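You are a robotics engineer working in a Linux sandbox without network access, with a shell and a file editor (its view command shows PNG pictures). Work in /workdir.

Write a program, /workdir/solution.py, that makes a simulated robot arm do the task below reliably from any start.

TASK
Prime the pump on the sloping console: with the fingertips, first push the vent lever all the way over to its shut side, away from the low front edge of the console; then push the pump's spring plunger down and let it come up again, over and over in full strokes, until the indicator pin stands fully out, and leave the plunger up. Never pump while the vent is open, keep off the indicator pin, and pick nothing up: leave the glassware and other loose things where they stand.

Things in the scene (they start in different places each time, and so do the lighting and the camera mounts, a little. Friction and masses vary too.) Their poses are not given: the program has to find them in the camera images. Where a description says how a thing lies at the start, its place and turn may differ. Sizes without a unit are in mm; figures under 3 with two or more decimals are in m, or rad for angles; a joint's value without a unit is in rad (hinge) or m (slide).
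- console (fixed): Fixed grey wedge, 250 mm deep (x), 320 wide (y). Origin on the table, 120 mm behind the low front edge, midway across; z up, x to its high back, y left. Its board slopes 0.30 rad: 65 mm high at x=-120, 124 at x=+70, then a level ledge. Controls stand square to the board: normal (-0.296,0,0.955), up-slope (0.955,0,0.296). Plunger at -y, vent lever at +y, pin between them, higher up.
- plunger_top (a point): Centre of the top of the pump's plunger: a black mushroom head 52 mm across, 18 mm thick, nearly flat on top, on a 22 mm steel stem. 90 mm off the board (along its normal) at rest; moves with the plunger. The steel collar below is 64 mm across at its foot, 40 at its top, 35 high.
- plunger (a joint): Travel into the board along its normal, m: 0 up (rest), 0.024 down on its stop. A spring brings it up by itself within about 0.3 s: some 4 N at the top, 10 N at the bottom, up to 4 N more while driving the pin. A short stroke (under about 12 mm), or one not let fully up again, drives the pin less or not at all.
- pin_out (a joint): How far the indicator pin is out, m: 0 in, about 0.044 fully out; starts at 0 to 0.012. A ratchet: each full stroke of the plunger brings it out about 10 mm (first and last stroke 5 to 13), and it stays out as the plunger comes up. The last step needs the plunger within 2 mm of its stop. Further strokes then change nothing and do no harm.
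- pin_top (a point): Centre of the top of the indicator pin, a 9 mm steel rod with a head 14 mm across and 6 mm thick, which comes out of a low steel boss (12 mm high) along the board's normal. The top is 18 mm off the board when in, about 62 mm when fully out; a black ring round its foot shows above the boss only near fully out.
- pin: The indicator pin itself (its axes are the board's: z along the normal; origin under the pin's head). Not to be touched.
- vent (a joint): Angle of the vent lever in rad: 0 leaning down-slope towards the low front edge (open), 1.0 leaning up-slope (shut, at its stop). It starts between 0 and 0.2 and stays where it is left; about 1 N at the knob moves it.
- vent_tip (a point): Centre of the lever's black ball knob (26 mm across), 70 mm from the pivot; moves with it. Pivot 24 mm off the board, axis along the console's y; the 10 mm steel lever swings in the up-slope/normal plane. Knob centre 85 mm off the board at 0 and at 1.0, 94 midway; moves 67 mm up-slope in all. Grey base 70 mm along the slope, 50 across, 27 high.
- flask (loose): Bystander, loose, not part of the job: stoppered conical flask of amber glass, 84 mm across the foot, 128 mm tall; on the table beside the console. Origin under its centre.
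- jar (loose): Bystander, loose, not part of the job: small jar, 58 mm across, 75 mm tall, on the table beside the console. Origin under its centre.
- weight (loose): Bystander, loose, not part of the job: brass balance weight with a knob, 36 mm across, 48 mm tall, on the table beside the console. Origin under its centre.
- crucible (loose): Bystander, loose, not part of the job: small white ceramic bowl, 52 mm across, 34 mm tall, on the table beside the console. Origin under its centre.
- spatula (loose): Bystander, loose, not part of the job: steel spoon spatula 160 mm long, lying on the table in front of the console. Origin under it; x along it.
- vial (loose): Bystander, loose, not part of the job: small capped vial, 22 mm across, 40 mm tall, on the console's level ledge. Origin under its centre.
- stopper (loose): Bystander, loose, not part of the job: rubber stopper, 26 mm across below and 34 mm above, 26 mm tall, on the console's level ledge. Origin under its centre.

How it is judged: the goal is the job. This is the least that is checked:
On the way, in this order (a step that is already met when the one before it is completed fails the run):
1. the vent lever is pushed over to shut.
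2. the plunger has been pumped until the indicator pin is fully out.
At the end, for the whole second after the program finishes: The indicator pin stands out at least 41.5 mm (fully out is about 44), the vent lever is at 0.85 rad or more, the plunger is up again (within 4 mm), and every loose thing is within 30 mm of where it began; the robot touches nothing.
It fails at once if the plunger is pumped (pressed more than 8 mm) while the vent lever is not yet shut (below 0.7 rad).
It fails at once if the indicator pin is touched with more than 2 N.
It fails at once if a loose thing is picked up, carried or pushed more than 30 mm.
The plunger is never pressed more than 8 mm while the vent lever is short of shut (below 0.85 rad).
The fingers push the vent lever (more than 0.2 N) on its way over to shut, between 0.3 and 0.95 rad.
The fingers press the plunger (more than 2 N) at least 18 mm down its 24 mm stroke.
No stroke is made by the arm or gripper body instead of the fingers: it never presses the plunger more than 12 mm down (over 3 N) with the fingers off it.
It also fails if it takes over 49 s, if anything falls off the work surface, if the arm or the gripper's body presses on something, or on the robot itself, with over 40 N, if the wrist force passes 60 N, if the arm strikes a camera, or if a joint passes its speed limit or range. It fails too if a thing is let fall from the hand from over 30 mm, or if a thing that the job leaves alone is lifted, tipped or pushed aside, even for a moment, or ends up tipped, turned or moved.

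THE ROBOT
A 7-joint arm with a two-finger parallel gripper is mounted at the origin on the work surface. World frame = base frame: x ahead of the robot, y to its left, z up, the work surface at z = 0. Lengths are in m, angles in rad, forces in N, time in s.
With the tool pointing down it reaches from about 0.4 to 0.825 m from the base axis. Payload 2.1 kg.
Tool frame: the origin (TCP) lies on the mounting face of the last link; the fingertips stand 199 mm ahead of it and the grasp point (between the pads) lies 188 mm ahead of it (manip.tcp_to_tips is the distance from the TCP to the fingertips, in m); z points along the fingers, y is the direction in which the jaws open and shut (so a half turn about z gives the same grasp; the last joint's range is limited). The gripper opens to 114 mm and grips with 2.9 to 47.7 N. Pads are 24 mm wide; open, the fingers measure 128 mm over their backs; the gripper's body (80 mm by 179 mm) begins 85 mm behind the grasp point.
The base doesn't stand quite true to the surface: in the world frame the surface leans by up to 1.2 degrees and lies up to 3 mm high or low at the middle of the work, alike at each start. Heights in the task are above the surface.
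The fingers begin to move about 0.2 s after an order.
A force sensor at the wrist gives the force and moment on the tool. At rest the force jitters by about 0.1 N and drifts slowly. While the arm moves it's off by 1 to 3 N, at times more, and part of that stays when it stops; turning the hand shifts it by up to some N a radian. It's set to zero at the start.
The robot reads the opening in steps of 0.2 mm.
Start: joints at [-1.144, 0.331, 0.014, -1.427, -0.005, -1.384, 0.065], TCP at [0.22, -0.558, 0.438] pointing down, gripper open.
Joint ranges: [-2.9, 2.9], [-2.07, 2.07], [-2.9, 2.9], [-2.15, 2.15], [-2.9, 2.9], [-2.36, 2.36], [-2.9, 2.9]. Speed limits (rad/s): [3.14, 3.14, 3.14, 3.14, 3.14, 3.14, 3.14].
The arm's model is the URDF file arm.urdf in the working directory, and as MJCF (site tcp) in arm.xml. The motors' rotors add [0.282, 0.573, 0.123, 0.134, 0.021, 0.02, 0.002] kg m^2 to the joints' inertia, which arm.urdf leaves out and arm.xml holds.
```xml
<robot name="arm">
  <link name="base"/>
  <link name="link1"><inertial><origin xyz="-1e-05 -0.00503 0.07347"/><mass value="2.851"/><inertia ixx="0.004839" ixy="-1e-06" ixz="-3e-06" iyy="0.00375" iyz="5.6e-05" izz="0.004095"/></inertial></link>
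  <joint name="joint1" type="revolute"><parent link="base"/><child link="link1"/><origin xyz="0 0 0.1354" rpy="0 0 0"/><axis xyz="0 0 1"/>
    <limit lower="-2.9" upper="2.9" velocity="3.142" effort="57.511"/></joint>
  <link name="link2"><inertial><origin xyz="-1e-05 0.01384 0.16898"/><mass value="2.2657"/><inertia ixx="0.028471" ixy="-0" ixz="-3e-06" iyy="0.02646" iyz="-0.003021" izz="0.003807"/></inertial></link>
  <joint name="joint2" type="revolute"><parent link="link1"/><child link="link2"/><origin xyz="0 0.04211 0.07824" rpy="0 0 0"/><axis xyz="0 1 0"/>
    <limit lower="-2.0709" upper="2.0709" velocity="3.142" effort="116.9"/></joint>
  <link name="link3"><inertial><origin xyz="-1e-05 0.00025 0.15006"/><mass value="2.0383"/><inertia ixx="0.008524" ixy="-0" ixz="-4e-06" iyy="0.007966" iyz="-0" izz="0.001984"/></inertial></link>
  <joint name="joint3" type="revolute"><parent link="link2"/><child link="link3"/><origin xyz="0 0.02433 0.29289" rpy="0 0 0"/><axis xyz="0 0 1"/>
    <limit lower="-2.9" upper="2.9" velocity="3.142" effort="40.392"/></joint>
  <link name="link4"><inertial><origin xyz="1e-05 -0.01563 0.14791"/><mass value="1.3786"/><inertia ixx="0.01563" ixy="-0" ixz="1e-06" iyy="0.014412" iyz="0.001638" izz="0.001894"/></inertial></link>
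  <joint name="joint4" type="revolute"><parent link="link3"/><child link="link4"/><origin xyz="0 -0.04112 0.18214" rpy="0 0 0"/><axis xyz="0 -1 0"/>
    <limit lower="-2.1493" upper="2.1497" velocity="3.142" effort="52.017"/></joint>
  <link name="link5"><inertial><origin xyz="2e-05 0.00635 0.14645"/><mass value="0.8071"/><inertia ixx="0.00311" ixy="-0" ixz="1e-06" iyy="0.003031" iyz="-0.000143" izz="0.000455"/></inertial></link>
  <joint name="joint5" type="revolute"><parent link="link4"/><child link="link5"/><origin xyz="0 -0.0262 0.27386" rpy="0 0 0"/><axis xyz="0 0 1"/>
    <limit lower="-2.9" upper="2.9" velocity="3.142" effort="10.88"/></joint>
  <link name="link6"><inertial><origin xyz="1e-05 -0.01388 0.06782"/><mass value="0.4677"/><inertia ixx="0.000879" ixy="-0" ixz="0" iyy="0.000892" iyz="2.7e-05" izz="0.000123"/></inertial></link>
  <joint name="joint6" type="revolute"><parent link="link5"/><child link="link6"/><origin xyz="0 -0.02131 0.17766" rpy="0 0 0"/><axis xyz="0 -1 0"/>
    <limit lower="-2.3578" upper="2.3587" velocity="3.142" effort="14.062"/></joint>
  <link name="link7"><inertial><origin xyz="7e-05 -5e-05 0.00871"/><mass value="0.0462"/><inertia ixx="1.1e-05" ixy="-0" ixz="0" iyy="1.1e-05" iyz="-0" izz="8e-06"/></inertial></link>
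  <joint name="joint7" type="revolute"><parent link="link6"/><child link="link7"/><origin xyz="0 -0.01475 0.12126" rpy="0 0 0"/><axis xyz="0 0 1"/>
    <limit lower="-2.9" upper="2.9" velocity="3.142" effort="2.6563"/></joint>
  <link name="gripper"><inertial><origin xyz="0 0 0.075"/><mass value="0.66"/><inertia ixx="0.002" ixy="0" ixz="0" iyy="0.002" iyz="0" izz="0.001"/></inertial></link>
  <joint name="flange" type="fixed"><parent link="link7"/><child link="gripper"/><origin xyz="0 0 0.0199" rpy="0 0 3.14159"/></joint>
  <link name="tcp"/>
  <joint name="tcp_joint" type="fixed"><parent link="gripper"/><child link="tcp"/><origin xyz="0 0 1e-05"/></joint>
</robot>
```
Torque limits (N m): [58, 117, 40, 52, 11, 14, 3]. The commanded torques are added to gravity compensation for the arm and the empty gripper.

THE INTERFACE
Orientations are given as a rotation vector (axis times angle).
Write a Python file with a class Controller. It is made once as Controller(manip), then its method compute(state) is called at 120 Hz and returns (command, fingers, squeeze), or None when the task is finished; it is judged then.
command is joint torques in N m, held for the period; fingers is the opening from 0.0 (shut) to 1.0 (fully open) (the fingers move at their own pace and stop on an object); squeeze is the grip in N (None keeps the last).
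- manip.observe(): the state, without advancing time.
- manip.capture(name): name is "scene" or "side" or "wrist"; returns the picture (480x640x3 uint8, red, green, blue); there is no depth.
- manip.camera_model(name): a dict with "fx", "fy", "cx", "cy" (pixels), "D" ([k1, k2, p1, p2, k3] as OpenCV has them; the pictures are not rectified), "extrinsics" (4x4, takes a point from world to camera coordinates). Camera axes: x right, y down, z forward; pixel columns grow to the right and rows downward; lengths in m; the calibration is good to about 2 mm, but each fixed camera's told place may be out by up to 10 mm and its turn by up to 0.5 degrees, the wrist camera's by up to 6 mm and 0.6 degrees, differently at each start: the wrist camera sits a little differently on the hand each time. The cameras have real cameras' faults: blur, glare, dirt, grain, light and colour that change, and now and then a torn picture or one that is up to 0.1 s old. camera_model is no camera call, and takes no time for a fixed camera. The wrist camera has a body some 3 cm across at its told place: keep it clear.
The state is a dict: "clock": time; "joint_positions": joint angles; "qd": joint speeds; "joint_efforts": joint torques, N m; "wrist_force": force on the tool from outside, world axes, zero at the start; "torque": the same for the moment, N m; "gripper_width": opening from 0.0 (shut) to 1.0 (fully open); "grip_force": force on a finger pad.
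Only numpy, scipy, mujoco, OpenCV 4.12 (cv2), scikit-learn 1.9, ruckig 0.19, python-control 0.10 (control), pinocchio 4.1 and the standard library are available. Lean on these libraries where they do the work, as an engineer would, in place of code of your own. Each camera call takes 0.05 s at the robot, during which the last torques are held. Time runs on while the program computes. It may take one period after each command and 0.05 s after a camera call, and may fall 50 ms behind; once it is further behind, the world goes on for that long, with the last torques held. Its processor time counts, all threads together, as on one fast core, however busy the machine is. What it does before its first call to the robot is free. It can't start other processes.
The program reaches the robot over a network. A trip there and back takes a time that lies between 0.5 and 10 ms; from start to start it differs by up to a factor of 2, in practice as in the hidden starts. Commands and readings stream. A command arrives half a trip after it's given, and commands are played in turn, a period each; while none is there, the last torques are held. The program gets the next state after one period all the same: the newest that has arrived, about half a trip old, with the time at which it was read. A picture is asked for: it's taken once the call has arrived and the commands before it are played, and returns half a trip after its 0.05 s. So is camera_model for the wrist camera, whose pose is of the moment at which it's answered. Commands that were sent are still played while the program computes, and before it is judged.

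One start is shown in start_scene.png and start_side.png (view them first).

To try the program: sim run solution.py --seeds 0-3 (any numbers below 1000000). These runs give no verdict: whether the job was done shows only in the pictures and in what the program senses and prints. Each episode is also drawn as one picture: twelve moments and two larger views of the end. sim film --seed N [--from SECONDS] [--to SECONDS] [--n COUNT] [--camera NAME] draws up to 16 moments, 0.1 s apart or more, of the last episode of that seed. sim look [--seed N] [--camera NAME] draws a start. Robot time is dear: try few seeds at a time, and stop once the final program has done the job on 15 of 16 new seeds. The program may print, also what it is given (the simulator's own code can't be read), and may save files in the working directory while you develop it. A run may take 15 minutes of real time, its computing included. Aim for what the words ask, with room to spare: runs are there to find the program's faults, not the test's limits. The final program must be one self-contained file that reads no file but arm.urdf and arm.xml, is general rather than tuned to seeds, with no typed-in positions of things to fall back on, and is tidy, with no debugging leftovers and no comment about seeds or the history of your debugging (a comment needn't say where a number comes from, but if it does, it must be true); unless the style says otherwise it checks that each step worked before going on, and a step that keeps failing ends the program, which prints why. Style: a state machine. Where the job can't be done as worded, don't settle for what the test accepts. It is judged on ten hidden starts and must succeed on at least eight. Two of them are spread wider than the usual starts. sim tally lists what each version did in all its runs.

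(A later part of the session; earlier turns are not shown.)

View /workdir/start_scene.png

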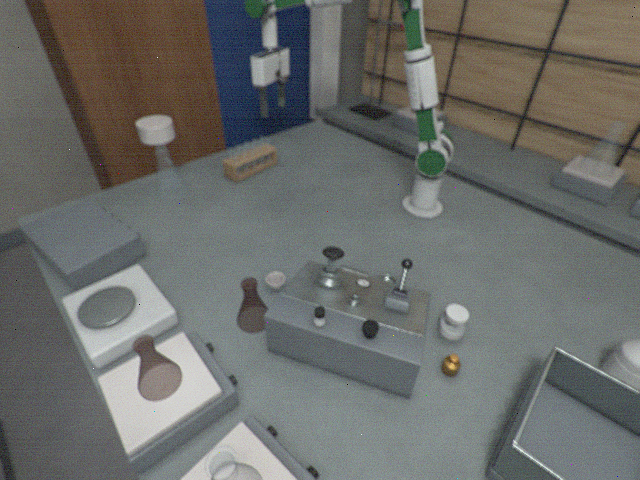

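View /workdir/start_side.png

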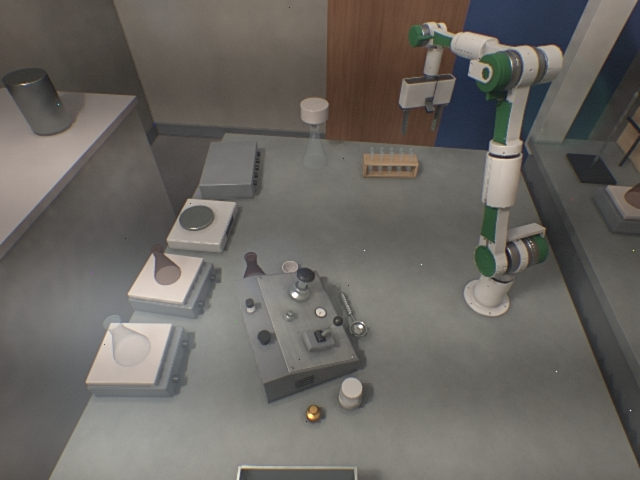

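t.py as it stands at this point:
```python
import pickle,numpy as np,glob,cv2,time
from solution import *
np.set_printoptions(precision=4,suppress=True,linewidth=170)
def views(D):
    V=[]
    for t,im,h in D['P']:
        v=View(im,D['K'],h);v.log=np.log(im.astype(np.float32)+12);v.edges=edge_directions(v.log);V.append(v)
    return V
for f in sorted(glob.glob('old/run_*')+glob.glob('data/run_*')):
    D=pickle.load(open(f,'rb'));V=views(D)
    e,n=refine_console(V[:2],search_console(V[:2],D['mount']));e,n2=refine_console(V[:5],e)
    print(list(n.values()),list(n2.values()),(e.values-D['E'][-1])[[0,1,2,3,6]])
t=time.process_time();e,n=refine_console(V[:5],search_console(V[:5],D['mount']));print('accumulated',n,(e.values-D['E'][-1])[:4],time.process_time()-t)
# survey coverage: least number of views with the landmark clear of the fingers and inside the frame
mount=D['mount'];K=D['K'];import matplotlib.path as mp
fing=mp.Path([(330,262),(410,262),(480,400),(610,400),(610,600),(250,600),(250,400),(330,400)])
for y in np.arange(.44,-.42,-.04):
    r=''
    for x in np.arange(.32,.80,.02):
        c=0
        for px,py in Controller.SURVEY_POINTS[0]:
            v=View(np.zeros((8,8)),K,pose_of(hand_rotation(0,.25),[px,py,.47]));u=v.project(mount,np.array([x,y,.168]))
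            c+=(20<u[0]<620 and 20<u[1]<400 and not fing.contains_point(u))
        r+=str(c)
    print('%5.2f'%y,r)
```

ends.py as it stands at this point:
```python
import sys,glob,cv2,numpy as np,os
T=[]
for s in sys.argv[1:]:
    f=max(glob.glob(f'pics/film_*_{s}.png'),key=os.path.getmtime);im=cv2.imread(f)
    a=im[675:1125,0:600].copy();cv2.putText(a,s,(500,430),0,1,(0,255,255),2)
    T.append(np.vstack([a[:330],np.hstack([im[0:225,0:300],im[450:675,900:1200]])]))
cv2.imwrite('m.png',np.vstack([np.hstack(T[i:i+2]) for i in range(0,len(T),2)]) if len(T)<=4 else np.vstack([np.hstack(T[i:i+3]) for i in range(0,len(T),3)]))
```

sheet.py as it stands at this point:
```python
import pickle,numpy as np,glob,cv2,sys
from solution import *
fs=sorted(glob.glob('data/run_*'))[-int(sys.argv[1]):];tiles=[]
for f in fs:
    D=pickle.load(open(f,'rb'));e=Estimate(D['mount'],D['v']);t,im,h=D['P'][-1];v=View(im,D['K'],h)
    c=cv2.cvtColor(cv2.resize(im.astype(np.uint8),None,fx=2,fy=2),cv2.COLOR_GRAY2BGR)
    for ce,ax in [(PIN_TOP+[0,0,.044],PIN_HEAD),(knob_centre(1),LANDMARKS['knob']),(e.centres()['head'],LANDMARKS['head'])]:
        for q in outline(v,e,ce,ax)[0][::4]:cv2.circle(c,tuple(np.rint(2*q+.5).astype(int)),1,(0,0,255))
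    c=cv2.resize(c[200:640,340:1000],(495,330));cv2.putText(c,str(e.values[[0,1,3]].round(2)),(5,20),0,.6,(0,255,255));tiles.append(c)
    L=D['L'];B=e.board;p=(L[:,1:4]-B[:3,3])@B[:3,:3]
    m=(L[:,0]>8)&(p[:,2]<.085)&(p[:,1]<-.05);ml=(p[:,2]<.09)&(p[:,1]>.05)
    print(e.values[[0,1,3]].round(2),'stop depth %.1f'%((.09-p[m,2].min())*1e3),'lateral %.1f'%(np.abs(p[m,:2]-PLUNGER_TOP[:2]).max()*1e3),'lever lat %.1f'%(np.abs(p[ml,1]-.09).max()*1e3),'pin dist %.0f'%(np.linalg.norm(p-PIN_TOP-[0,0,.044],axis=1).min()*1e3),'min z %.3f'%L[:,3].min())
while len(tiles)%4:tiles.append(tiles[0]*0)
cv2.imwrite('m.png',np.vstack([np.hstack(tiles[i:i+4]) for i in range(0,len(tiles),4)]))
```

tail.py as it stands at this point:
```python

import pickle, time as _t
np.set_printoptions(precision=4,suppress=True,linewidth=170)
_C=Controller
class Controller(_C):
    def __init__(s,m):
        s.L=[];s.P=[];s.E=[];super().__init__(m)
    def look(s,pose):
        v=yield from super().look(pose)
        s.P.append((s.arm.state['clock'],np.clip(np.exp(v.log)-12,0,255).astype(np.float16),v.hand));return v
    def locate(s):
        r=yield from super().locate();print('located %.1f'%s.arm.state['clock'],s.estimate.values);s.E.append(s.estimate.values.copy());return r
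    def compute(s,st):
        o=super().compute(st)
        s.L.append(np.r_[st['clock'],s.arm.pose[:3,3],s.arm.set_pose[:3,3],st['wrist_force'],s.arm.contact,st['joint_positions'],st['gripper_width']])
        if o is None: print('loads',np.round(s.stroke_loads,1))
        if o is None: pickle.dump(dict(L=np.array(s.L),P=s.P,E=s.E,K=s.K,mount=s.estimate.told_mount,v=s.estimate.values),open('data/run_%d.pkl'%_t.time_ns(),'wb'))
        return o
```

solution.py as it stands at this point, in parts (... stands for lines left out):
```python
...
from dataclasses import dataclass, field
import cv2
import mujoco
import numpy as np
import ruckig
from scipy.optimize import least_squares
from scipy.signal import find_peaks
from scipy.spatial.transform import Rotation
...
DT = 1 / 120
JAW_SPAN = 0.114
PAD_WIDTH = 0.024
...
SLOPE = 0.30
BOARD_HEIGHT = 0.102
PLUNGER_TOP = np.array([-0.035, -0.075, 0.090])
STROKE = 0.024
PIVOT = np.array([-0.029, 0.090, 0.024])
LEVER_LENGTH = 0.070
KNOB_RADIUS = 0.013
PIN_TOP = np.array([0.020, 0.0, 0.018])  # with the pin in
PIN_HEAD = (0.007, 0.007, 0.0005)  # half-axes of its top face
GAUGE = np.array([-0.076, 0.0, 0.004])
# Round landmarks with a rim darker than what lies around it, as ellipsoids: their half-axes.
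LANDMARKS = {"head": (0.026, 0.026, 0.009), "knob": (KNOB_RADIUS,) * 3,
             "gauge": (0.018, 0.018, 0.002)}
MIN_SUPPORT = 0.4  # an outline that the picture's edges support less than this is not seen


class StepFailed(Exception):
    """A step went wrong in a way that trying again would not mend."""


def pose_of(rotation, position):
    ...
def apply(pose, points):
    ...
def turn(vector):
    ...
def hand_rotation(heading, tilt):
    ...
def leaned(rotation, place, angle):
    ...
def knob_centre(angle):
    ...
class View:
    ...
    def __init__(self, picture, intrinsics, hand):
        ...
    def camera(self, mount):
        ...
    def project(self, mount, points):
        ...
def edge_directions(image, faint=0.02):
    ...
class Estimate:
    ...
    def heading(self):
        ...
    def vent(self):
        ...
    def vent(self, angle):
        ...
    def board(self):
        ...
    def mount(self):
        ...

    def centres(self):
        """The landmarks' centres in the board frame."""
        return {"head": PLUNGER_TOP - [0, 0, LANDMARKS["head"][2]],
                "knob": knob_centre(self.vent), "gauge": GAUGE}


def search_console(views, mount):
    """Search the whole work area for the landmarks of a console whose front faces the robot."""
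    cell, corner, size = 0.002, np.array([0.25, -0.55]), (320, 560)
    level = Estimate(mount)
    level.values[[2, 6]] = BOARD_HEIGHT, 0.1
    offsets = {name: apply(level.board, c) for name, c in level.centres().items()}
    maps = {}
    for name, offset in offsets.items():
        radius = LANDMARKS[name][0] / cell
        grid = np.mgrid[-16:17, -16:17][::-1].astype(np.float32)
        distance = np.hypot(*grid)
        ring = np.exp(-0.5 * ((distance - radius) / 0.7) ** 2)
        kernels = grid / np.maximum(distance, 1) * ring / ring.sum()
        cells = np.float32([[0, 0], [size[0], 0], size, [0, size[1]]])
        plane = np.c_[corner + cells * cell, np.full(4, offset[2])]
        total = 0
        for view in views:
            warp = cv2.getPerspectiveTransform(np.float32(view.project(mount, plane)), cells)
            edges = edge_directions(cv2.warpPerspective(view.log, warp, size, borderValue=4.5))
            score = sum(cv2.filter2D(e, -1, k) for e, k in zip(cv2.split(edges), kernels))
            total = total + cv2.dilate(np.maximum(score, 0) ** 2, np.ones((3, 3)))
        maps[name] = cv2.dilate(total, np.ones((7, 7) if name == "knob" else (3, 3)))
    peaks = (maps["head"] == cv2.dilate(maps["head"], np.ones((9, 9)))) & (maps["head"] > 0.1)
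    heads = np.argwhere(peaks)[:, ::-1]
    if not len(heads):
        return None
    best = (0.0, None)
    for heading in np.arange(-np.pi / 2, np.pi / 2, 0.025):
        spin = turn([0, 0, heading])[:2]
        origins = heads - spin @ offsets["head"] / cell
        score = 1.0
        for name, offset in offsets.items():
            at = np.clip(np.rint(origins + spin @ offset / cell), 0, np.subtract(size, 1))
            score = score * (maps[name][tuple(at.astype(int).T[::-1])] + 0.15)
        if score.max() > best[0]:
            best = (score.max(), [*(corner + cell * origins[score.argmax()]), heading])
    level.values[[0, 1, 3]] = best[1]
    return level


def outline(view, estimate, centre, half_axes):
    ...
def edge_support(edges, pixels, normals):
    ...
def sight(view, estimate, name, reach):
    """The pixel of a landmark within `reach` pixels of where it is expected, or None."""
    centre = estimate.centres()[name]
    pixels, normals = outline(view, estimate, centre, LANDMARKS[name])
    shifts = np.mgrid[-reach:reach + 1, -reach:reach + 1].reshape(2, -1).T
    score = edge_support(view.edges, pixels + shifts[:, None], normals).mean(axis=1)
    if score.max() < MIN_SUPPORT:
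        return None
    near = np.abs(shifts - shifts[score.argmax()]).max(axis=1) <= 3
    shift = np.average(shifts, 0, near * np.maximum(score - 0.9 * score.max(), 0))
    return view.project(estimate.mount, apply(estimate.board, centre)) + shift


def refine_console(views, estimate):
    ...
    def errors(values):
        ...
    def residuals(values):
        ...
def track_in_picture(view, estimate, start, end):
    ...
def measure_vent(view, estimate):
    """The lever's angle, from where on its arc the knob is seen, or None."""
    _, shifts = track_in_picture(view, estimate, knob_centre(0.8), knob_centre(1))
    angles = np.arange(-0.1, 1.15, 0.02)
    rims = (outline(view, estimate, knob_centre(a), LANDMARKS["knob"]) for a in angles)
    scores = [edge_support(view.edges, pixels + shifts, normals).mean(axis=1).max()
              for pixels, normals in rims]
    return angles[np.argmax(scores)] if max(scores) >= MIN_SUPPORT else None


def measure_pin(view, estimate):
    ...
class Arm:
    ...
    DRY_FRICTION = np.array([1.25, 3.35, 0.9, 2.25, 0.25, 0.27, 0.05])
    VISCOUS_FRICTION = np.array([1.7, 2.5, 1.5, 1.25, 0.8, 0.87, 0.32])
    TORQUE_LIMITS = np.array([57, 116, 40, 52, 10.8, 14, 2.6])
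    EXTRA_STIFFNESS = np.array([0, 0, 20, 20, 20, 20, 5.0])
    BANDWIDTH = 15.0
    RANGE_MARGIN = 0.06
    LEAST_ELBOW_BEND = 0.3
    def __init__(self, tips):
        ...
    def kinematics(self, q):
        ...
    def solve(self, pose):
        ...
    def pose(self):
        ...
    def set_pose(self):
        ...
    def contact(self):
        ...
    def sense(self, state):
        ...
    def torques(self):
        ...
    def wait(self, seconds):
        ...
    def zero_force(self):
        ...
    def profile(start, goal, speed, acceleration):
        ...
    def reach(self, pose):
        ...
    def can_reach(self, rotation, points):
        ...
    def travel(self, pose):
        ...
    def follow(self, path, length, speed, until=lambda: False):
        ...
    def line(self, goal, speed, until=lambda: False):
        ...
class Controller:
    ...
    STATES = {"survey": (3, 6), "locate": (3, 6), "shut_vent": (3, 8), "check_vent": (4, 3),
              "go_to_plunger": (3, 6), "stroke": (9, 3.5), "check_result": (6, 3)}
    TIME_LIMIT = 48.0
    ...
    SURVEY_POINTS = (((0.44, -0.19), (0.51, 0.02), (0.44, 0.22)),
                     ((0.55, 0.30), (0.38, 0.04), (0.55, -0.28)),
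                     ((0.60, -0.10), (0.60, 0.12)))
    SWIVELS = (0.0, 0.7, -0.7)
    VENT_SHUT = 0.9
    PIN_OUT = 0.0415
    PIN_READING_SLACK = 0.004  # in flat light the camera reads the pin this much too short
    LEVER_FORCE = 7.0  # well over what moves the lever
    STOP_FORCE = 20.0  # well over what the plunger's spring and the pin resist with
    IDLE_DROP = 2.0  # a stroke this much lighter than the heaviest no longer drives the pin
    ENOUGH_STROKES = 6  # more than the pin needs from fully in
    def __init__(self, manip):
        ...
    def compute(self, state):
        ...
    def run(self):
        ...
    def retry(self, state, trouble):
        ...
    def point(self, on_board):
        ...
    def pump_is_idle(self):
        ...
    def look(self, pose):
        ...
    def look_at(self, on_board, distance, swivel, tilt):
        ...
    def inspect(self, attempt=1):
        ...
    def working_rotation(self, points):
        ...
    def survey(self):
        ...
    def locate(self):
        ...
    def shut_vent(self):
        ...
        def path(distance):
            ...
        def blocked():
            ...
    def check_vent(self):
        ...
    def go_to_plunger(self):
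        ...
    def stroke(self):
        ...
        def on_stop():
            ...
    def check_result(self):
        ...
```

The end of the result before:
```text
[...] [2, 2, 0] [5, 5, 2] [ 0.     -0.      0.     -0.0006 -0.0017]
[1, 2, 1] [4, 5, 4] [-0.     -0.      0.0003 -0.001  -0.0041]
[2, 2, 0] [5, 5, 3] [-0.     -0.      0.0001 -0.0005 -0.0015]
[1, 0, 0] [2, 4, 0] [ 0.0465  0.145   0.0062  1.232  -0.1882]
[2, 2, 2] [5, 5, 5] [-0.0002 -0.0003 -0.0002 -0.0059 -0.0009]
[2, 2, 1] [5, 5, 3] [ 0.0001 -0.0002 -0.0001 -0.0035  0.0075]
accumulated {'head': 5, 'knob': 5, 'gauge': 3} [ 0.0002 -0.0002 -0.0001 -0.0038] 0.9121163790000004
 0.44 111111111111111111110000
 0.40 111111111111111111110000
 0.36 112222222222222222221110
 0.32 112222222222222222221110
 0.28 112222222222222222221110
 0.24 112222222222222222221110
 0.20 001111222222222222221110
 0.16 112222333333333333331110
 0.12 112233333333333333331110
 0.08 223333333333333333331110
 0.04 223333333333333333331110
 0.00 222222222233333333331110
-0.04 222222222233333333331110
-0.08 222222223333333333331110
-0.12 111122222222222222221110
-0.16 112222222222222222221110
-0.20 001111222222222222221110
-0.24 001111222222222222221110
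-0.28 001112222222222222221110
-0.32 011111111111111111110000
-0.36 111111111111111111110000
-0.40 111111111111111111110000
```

```bash
cd /workdir; cat > t2.py <<'E'
import pickle,numpy as np,glob,cv2,time
from solution import *
np.set_printoptions(precision=2,suppress=True,linewidth=170)
R=np.arange(.013,.0205,.0005);S=[]
for f in sorted(glob.glob('old/run_*')+glob.glob('data/run_*')):
    D=pickle.load(open(f,'rb'));e=Estimate(D['mount'],D['E'][-1]);sh=np.mgrid[-1:2,-1:2].reshape(2,-1).T[:,None]
    for t,im,h in D['P'][:5]:
        v=View(im,D['K'],h);v.log=np.log(im.astype(np.float32)+12);v.edges=edge_directions(v.log)
        u=v.project(e.mount,apply(e.board,GAUGE))
        if not(15<u[0]<625 and 15<u[1]<400) or (330<u[0]<440 and u[1]>265):continue
        r=[]
        for x in R:
            p,n=outline(v,e,GAUGE,(x,x,.002));s=edge_support(v.edges,p+sh,n).mean(1);r.append(s[np.abs(s).argmax()])
        S.append(r)
S=np.array(S);print(R*1e3);print(np.percentile(S,[0,10,50,90,100],axis=0));print(S[:,[3,10]].T)
E
python t2.py
```

```text
[13.  13.5 14.  14.5 15.  15.5 16.  16.5 17.  17.5 18.  18.5 19.  19.5 20.  20.5]
[[-0.89 -0.9  -0.91 -0.92 -0.91 -0.9  -0.88 -0.83 -0.72 -0.54 -0.43 -0.27  0.19  0.3   0.37  0.43]
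 [-0.88 -0.9  -0.91 -0.91 -0.91 -0.89 -0.83 -0.69 -0.49 -0.26  0.17  0.34  0.51  0.57  0.57  0.5 ]
 [-0.86 -0.88 -0.89 -0.88 -0.82 -0.66 -0.33  0.22  0.56  0.75  0.78  0.78  0.74  0.7   0.66  0.61]
 [-0.7  -0.63 -0.46 -0.1   0.26  0.56  0.75  0.84  0.86  0.86  0.85  0.82  0.79  0.75  0.72  0.7 ]
 [ 0.45  0.53  0.65  0.78  0.85  0.88  0.89  0.89  0.89  0.88  0.86  0.84  0.82  0.79  0.75  0.72]]
[[-0.91 -0.85 -0.87 -0.91  0.78 -0.85 -0.88 -0.87 -0.91 -0.9  -0.79 -0.82 -0.89  0.1  -0.88 -0.36 -0.45 -0.74  0.1  -0.88 -0.36 -0.45 -0.74 -0.88  0.17 -0.72 -0.81
  -0.88 -0.9  -0.91 -0.91 -0.9  -0.91  0.08 -0.89  0.73 -0.37 -0.67 -0.9  -0.91 -0.9  -0.89 -0.91 -0.9  -0.91 -0.91 -0.91 -0.81 -0.22 -0.81 -0.86 -0.86 -0.87 -0.91
  -0.9  -0.91 -0.92]
 [-0.43  0.8   0.82  0.29  0.86  0.81  0.82  0.84  0.54  0.26  0.85  0.85  0.47  0.84  0.37  0.86  0.82  0.79  0.84  0.37  0.86  0.82  0.79  0.68  0.85  0.84  0.84
   0.68 -0.14 -0.21  0.63  0.79  0.2   0.84  0.36  0.73  0.76  0.83  0.13 -0.22  0.72  0.81  0.49  0.19  0.58  0.74 -0.38  0.78  0.86  0.85  0.84  0.74  0.76  0.2
   0.81  0.83  0.25]]
```

```bash
cd /workdir; python - <<'E'
s=open('solution.py').read()
def rep(a,b):
    global s
    assert s.count(a)==1,a
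    s=s.replace(a,b)
rep('''# Round landmarks with a rim darker than what lies around it, as ellipsoids: their half-axes.
LANDMARKS = {"head": (0.026, 0.026, 0.009), "knob": (KNOB_RADIUS,) * 3,
             "gauge": (0.018, 0.018, 0.002)}
''','''HEAD, KNOB = (0.026, 0.026, 0.009), (KNOB_RADIUS,) * 3  # half-axes, as ellipsoids
# The rims by which each landmark is known: half-axes, and 1 if dark inside or -1 if bright.
LANDMARKS = {"head": [(HEAD, 1)], "knob": [(KNOB, 1)],
             "gauge": [((0.0185, 0.0185, 0.002), 1), ((0.014, 0.014, 0.002), -1)]}
''')
rep('LANDMARKS["head"][2]','HEAD[2]')
rep('knob_centre(a), LANDMARKS["knob"])','knob_centre(a), KNOB)')
rep('''def search_console(views, mount):''','''def ring_support(edges, radius):
    """For every pixel, how clearly the picture brightens outwards on a circle around it."""
    grid = np.mgrid[-16:17, -16:17][::-1].astype(np.float32)
    distance = np.hypot(*grid)
    ring = np.exp(-0.5 * ((distance - radius) / 0.7) ** 2)
    kernels = grid / np.maximum(distance, 1) * ring / ring.sum()
    return sum(cv2.filter2D(part, -1, kernel) for part, kernel in zip(cv2.split(edges), kernels))


def search_console(views, mount):''')
rep('''    maps = {}
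    for name, offset in offsets.items():
        radius = LANDMARKS[name][0] / cell
        grid = np.mgrid[-16:17, -16:17][::-1].astype(np.float32)
        distance = np.hypot(*grid)
        ring = np.exp(-0.5 * ((distance - radius) / 0.7) ** 2)
        kernels = grid / np.maximum(distance, 1) * ring / ring.sum()
        cells = np.float32([[0, 0], [size[0], 0], size, [0, size[1]]])
''','''    cells = np.float32([[0, 0], [size[0], 0], size, [0, size[1]]])
    maps = {}  # for each landmark, the evidence for it on a level plane at its height
    for name, offset in offsets.items():
''')
rep('''            score = sum(cv2.filter2D(e, -1, k) for e, k in zip(cv2.split(edges), kernels))
''','''            score = np.max([sign * ring_support(edges, half_axes[0] / cell)
                            for half_axes, sign in LANDMARKS[name]], axis=0)
''')
rep('''    pixels, normals = outline(view, estimate, centre, LANDMARKS[name])
    shifts = np.mgrid[-reach:reach + 1, -reach:reach + 1].reshape(2, -1).T
    score = edge_support(view.edges, pixels + shifts[:, None], normals).mean(axis=1)
''','''    shifts = np.mgrid[-reach:reach + 1, -reach:reach + 1].reshape(2, -1).T
    scores = []
    for half_axes, sign in LANDMARKS[name]:
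        pixels, normals = outline(view, estimate, centre, half_axes)
        scores.append(edge_support(view.edges, pixels + shifts[:, None], sign * normals).mean(1))
    score = max(scores, key=np.max)
''')
open('solution.py','w').write(s)
E
sed -i '/^# survey coverage/,$d' t.py; python t.py; awk 'length>100' solution.py; sim run solution.py --seeds 1003
```

```text
[1, 2, 2] [4, 5, 5] [ 0.     -0.      0.0002  0.0001  0.0009]
[2, 2, 2] [5, 5, 5] [-0.     -0.     -0.0001 -0.0013 -0.0032]
[2, 2, 2] [5, 5, 5] [-0.     -0.0001  0.0006 -0.0003 -0.0009]
[1, 2, 2] [4, 5, 5] [ 0.0001 -0.0001 -0.     -0.0015 -0.0058]
[1, 2, 2] [4, 5, 5] [ 0.0001 -0.0001 -0.     -0.0015 -0.0058]
[2, 2, 2] [5, 5, 5] [ 0.      0.      0.     -0.0008 -0.0019]
[2, 2, 2] [5, 5, 5] [ 0.0002 -0.      0.      0.0015  0.0036]
[1, 2, 2] [4, 5, 5] [-0.0001 -0.0001  0.0002 -0.0016 -0.0062]
[2, 2, 2] [5, 5, 5] [ 0.0002 -0.0001  0.0002 -0.0007 -0.0028]
[1, 2, 2] [4, 5, 5] [ 0.0008 -0.0004 -0.0001  0.0005  0.0009]
[2, 2, 2] [5, 5, 5] [-0.0001 -0.0003 -0.0003 -0.0059 -0.0008]
[2, 2, 2] [5, 5, 5] [ 0.0002 -0.0002  0.     -0.0032  0.0083]
accumulated {'head': 5, 'knob': 5, 'gauge': 5} [ 0.0002 -0.0002 -0.     -0.0032] 1.1419674149999999
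seed 1003: ran (30.42 s, 0.62 s of it while the program computed)
  peaks (forces smoothed over 0.04 s; joint_speed as a share of its limit): {'wrist_N': 20.14, 'joint_speed': 0.72}
  printed:
    Done: vent seen at 1.00 rad, pin seen 41 mm out, plunger up; the strokes took [10.2 10.9 10.7  7.6] N.
seed 1003 drawn, picture: /workdir/pics/film_21_1003.png
1 run
```

```bash
cd /workdir; sim run solution.py --seeds 2000-2003; python ends.py 2000 2001 2002 2003
```

View /workdir/m.png

```text
seed 2000: ran (33.45 s, 0.58 s of it while the program computed)
  peaks (forces smoothed over 0.04 s; joint_speed as a share of its limit): {'wrist_N': 22.61, 'joint_speed': 0.74}
  printed:
    Done: vent seen at 0.98 rad, pin seen 46 mm out, plunger up; the strokes took [10.5 10.8 10.9  9.5  7.6] N.
seed 2001: ran (32.82 s, 0.57 s of it while the program computed)
  peaks (forces smoothed over 0.04 s; joint_speed as a share of its limit): {'wrist_N': 22.68, 'joint_speed': 0.74}
  printed:
    Done: vent seen at 1.00 rad, pin seen 45 mm out, plunger up; the strokes took [10.  10.8 10.3 10.9  8.2] N.
seed 2002: ran (32.75 s, 0.51 s of it while the program computed)
  peaks (forces smoothed over 0.04 s; joint_speed as a share of its limit): {'wrist_N': 24.49, 'joint_speed': 0.74}
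  printed:
    Done: vent seen at 1.00 rad, pin seen 45 mm out, plunger up; the strokes took [10.7 10.4 10.2  9.2  8.2] N.
seed 2003: ran (32.86 s, 0.56 s of it while the program computed)
  peaks (forces smoothed over 0.04 s; joint_speed as a share of its limit): {'wrist_N': 23.17, 'joint_speed': 0.77}
  printed:
    Done: vent seen at 0.98 rad, pin seen 45 mm out, plunger up; the strokes took [10.4 10.5 10.6  9.4  7.8] N.
seed 2000 drawn, picture: /workdir/pics/film_25_2000.png
seed 2001 drawn, picture: /workdir/pics/film_25_2001.png
seed 2002 drawn, picture: /workdir/pics/film_25_2002.png
seed 2003 drawn, picture: /workdir/pics/film_25_2003.png
4 run
```

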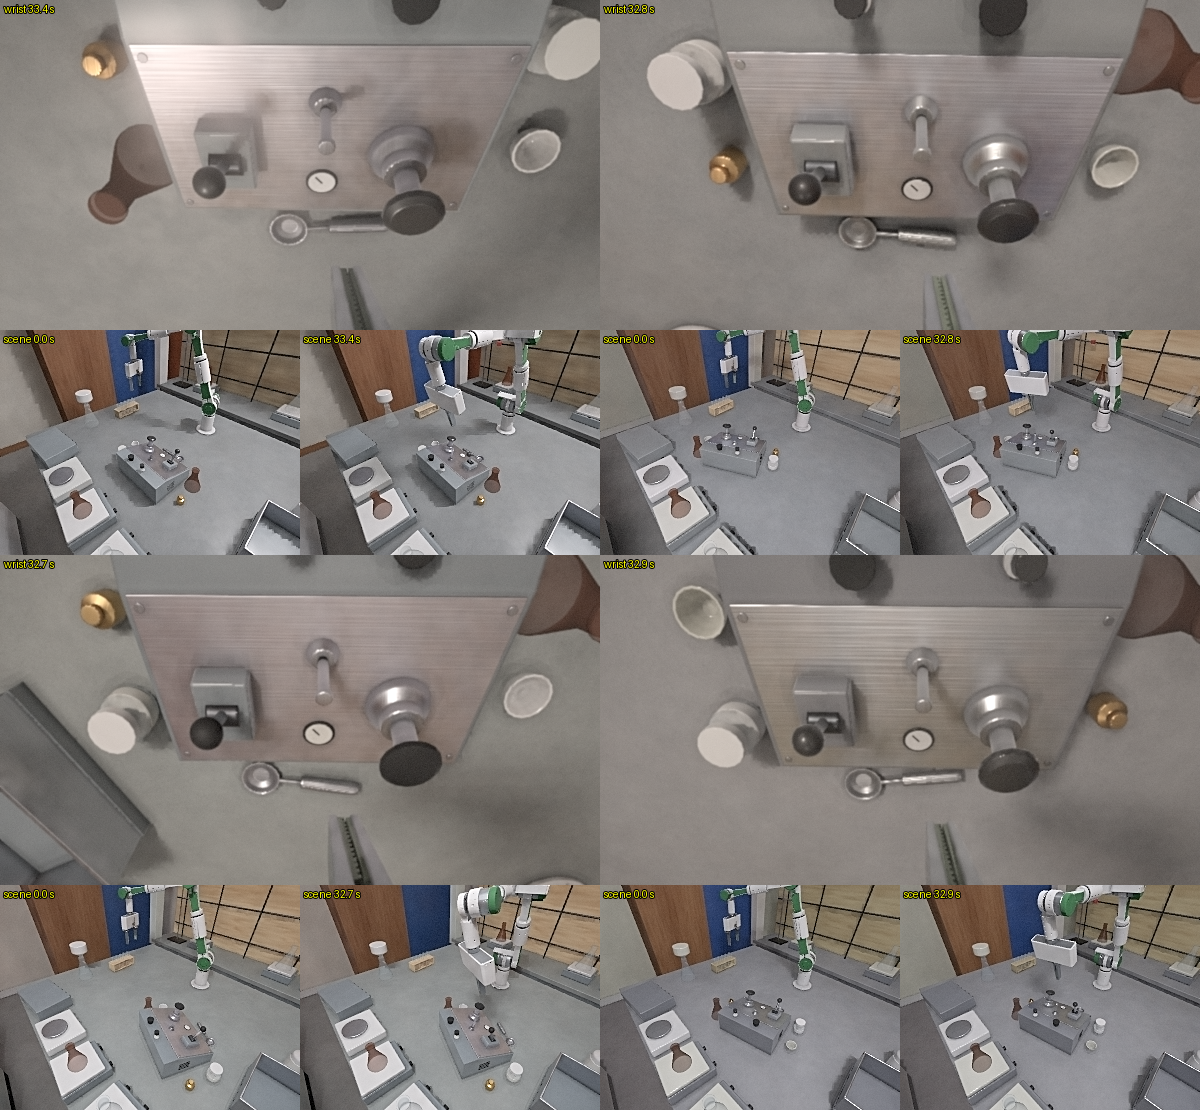

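```bash
cd /workdir; sim run solution.py --seeds 2004-2009 | grep -v drawn; python ends.py 2004 2005 2006 2007 2008 2009
```

View /workdir/m.png

```text
seed 2004: ran (22.63 s, 0.55 s of it while the program computed)
  peaks (forces smoothed over 0.04 s; joint_speed as a share of its limit): {'wrist_N': 32.38, 'joint_speed': 0.98}
  printed:
    13.2 s: the vent stands at 0.08 rad
    17.2 s: the vent stands at 0.18 rad
    21.1 s: the vent stands at 0.10 rad
    Gave up in state 'shut_vent': too many attempts (last trouble: the vent stands at 0.10 rad)
seed 2005: ran (31.16 s, 0.55 s of it while the program computed)
  peaks (forces smoothed over 0.04 s; joint_speed as a share of its limit): {'wrist_N': 23.42, 'joint_speed': 0.72}
  printed:
    Done: vent seen at 0.98 rad, pin seen 45 mm out, plunger up; the strokes took [10.5 10.4 10.8  8. ] N.
seed 2006: ran (31.17 s, 0.62 s of it while the program computed)
  peaks (forces smoothed over 0.04 s; joint_speed as a share of its limit): {'wrist_N': 25.47, 'joint_speed': 0.75}
  printed:
    Done: vent seen at 0.98 rad, pin seen 45 mm out, plunger up; the strokes took [10.5 10.5 10.9  7.5] N.
seed 2007: ran (34.61 s, 0.56 s of it while the program computed)
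  peaks (forces smoothed over 0.04 s; joint_speed as a share of its limit): {'wrist_N': 24.4, 'joint_speed': 0.75}
  printed:
    32.1 s: the pin was not seen fully out
    Done: vent seen at 0.96 rad, pin seen 45 mm out, plunger up; the strokes took [10.6 10.3 10.7 10.8  7.7] N.
seed 2008: ran (33.47 s, 0.57 s of it while the program computed)
  peaks (forces smoothed over 0.04 s; joint_speed as a share of its limit): {'wrist_N': 24.98, 'joint_speed': 0.72}
  printed:
    Done: vent seen at 0.98 rad, pin seen 44 mm out, plunger up; the strokes took [10.6 10.6 10.5 10.5  7.4] N.
seed 2009: ran (32.72 s, 0.49 s of it while the program computed)
  peaks (forces smoothed over 0.04 s; joint_speed as a share of its limit): {'wrist_N': 21.42, 'joint_speed': 0.74}
  printed:
    Done: vent seen at 1.00 rad, pin seen 45 mm out, plunger up; the strokes took [10.1 10.5 10.7 10.6  7.7] N.
6 run
```

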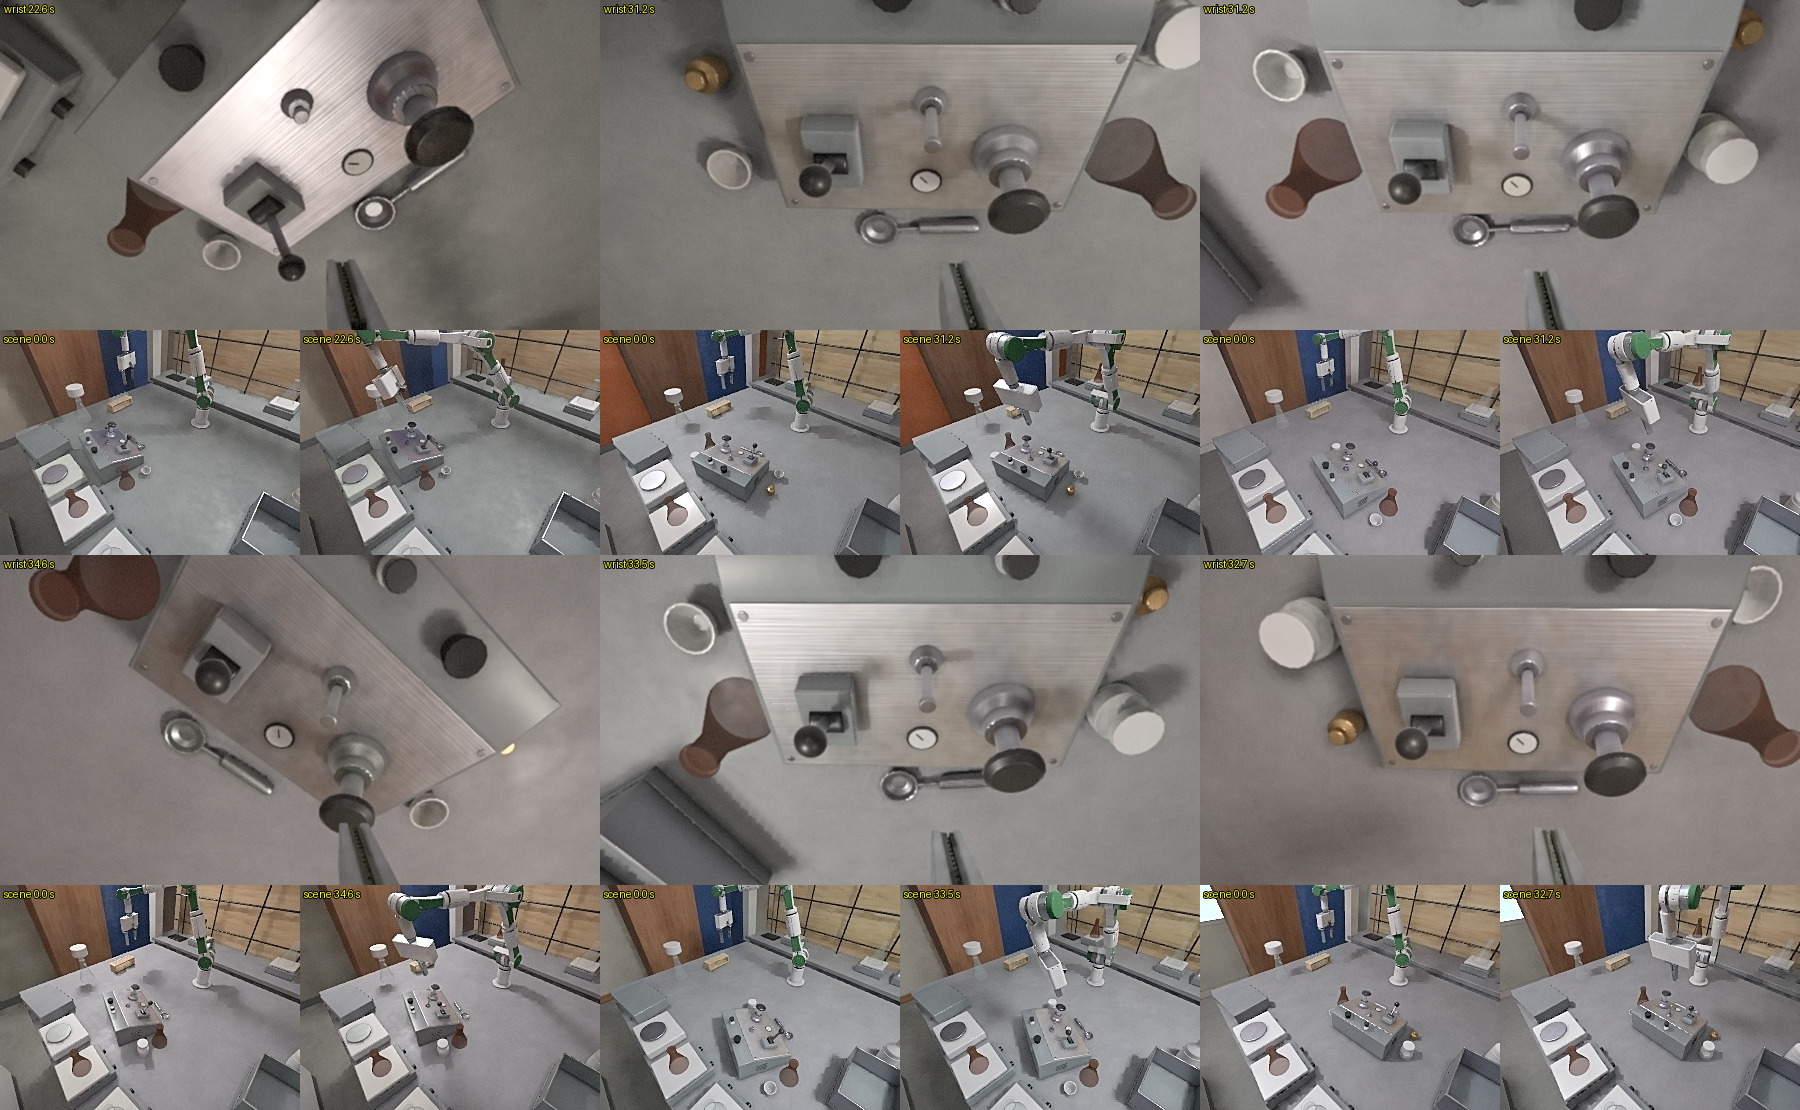

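```bash
cd /workdir; sed -i "s/st\['gripper_width'\]\])/st['gripper_width'],s.arm.q,st['qd'],o[0] if o else np.zeros(7),st['joint_efforts']])/" tail.py; cat solution.py tail.py > dev.py; sim run dev.py --seeds 2004; cat > t.py <<'E'
import pickle,numpy as np,glob
import matplotlib;matplotlib.use('Agg');import matplotlib.pyplot as plt
D=pickle.load(open(sorted(glob.glob('data/run_*'))[-1],'rb'));L=D['L'];L=L[L[:,0]<14];t=L[:,0]
fig,ax=plt.subplots(5,figsize=(22,15))
for a,y,n in zip(ax,(L[:,13:20],L[:,21:28]-L[:,13:20],L[:,28:35],L[:,35:42],L[:,7:10]),'q err qd tau F'.split()): a.plot(t,y,lw=.8);a.set_title(n);a.grid()
ax[0].legend(list('1234567'));plt.tight_layout();plt.savefig('m3.png',dpi=90)
E
python t.py
```

View /workdir/m3.png

```text
seed 2004: ran (33.78 s, 0.34 s of it while the program computed)
  peaks (forces smoothed over 0.04 s; joint_speed as a share of its limit): {'wrist_N': 28.24, 'joint_speed': 0.81}
  printed:
    located 9.0 [ 0.6738 -0.1547  0.1047 -0.1261 -0.0128 -0.0074  0.1374  0.0025  0.0017 -0.0009 -0.0012  0.0028  0.0035]
    Done: vent seen at 0.94 rad, pin seen 48 mm out, plunger up; the strokes took [10.  10.7  9.6  8.7  7.4] N.
    loads [10.  10.7  9.6  8.7  7.4]
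seed 2004 drawn, picture: /workdir/pics/film_32_2004.png
1 run
```

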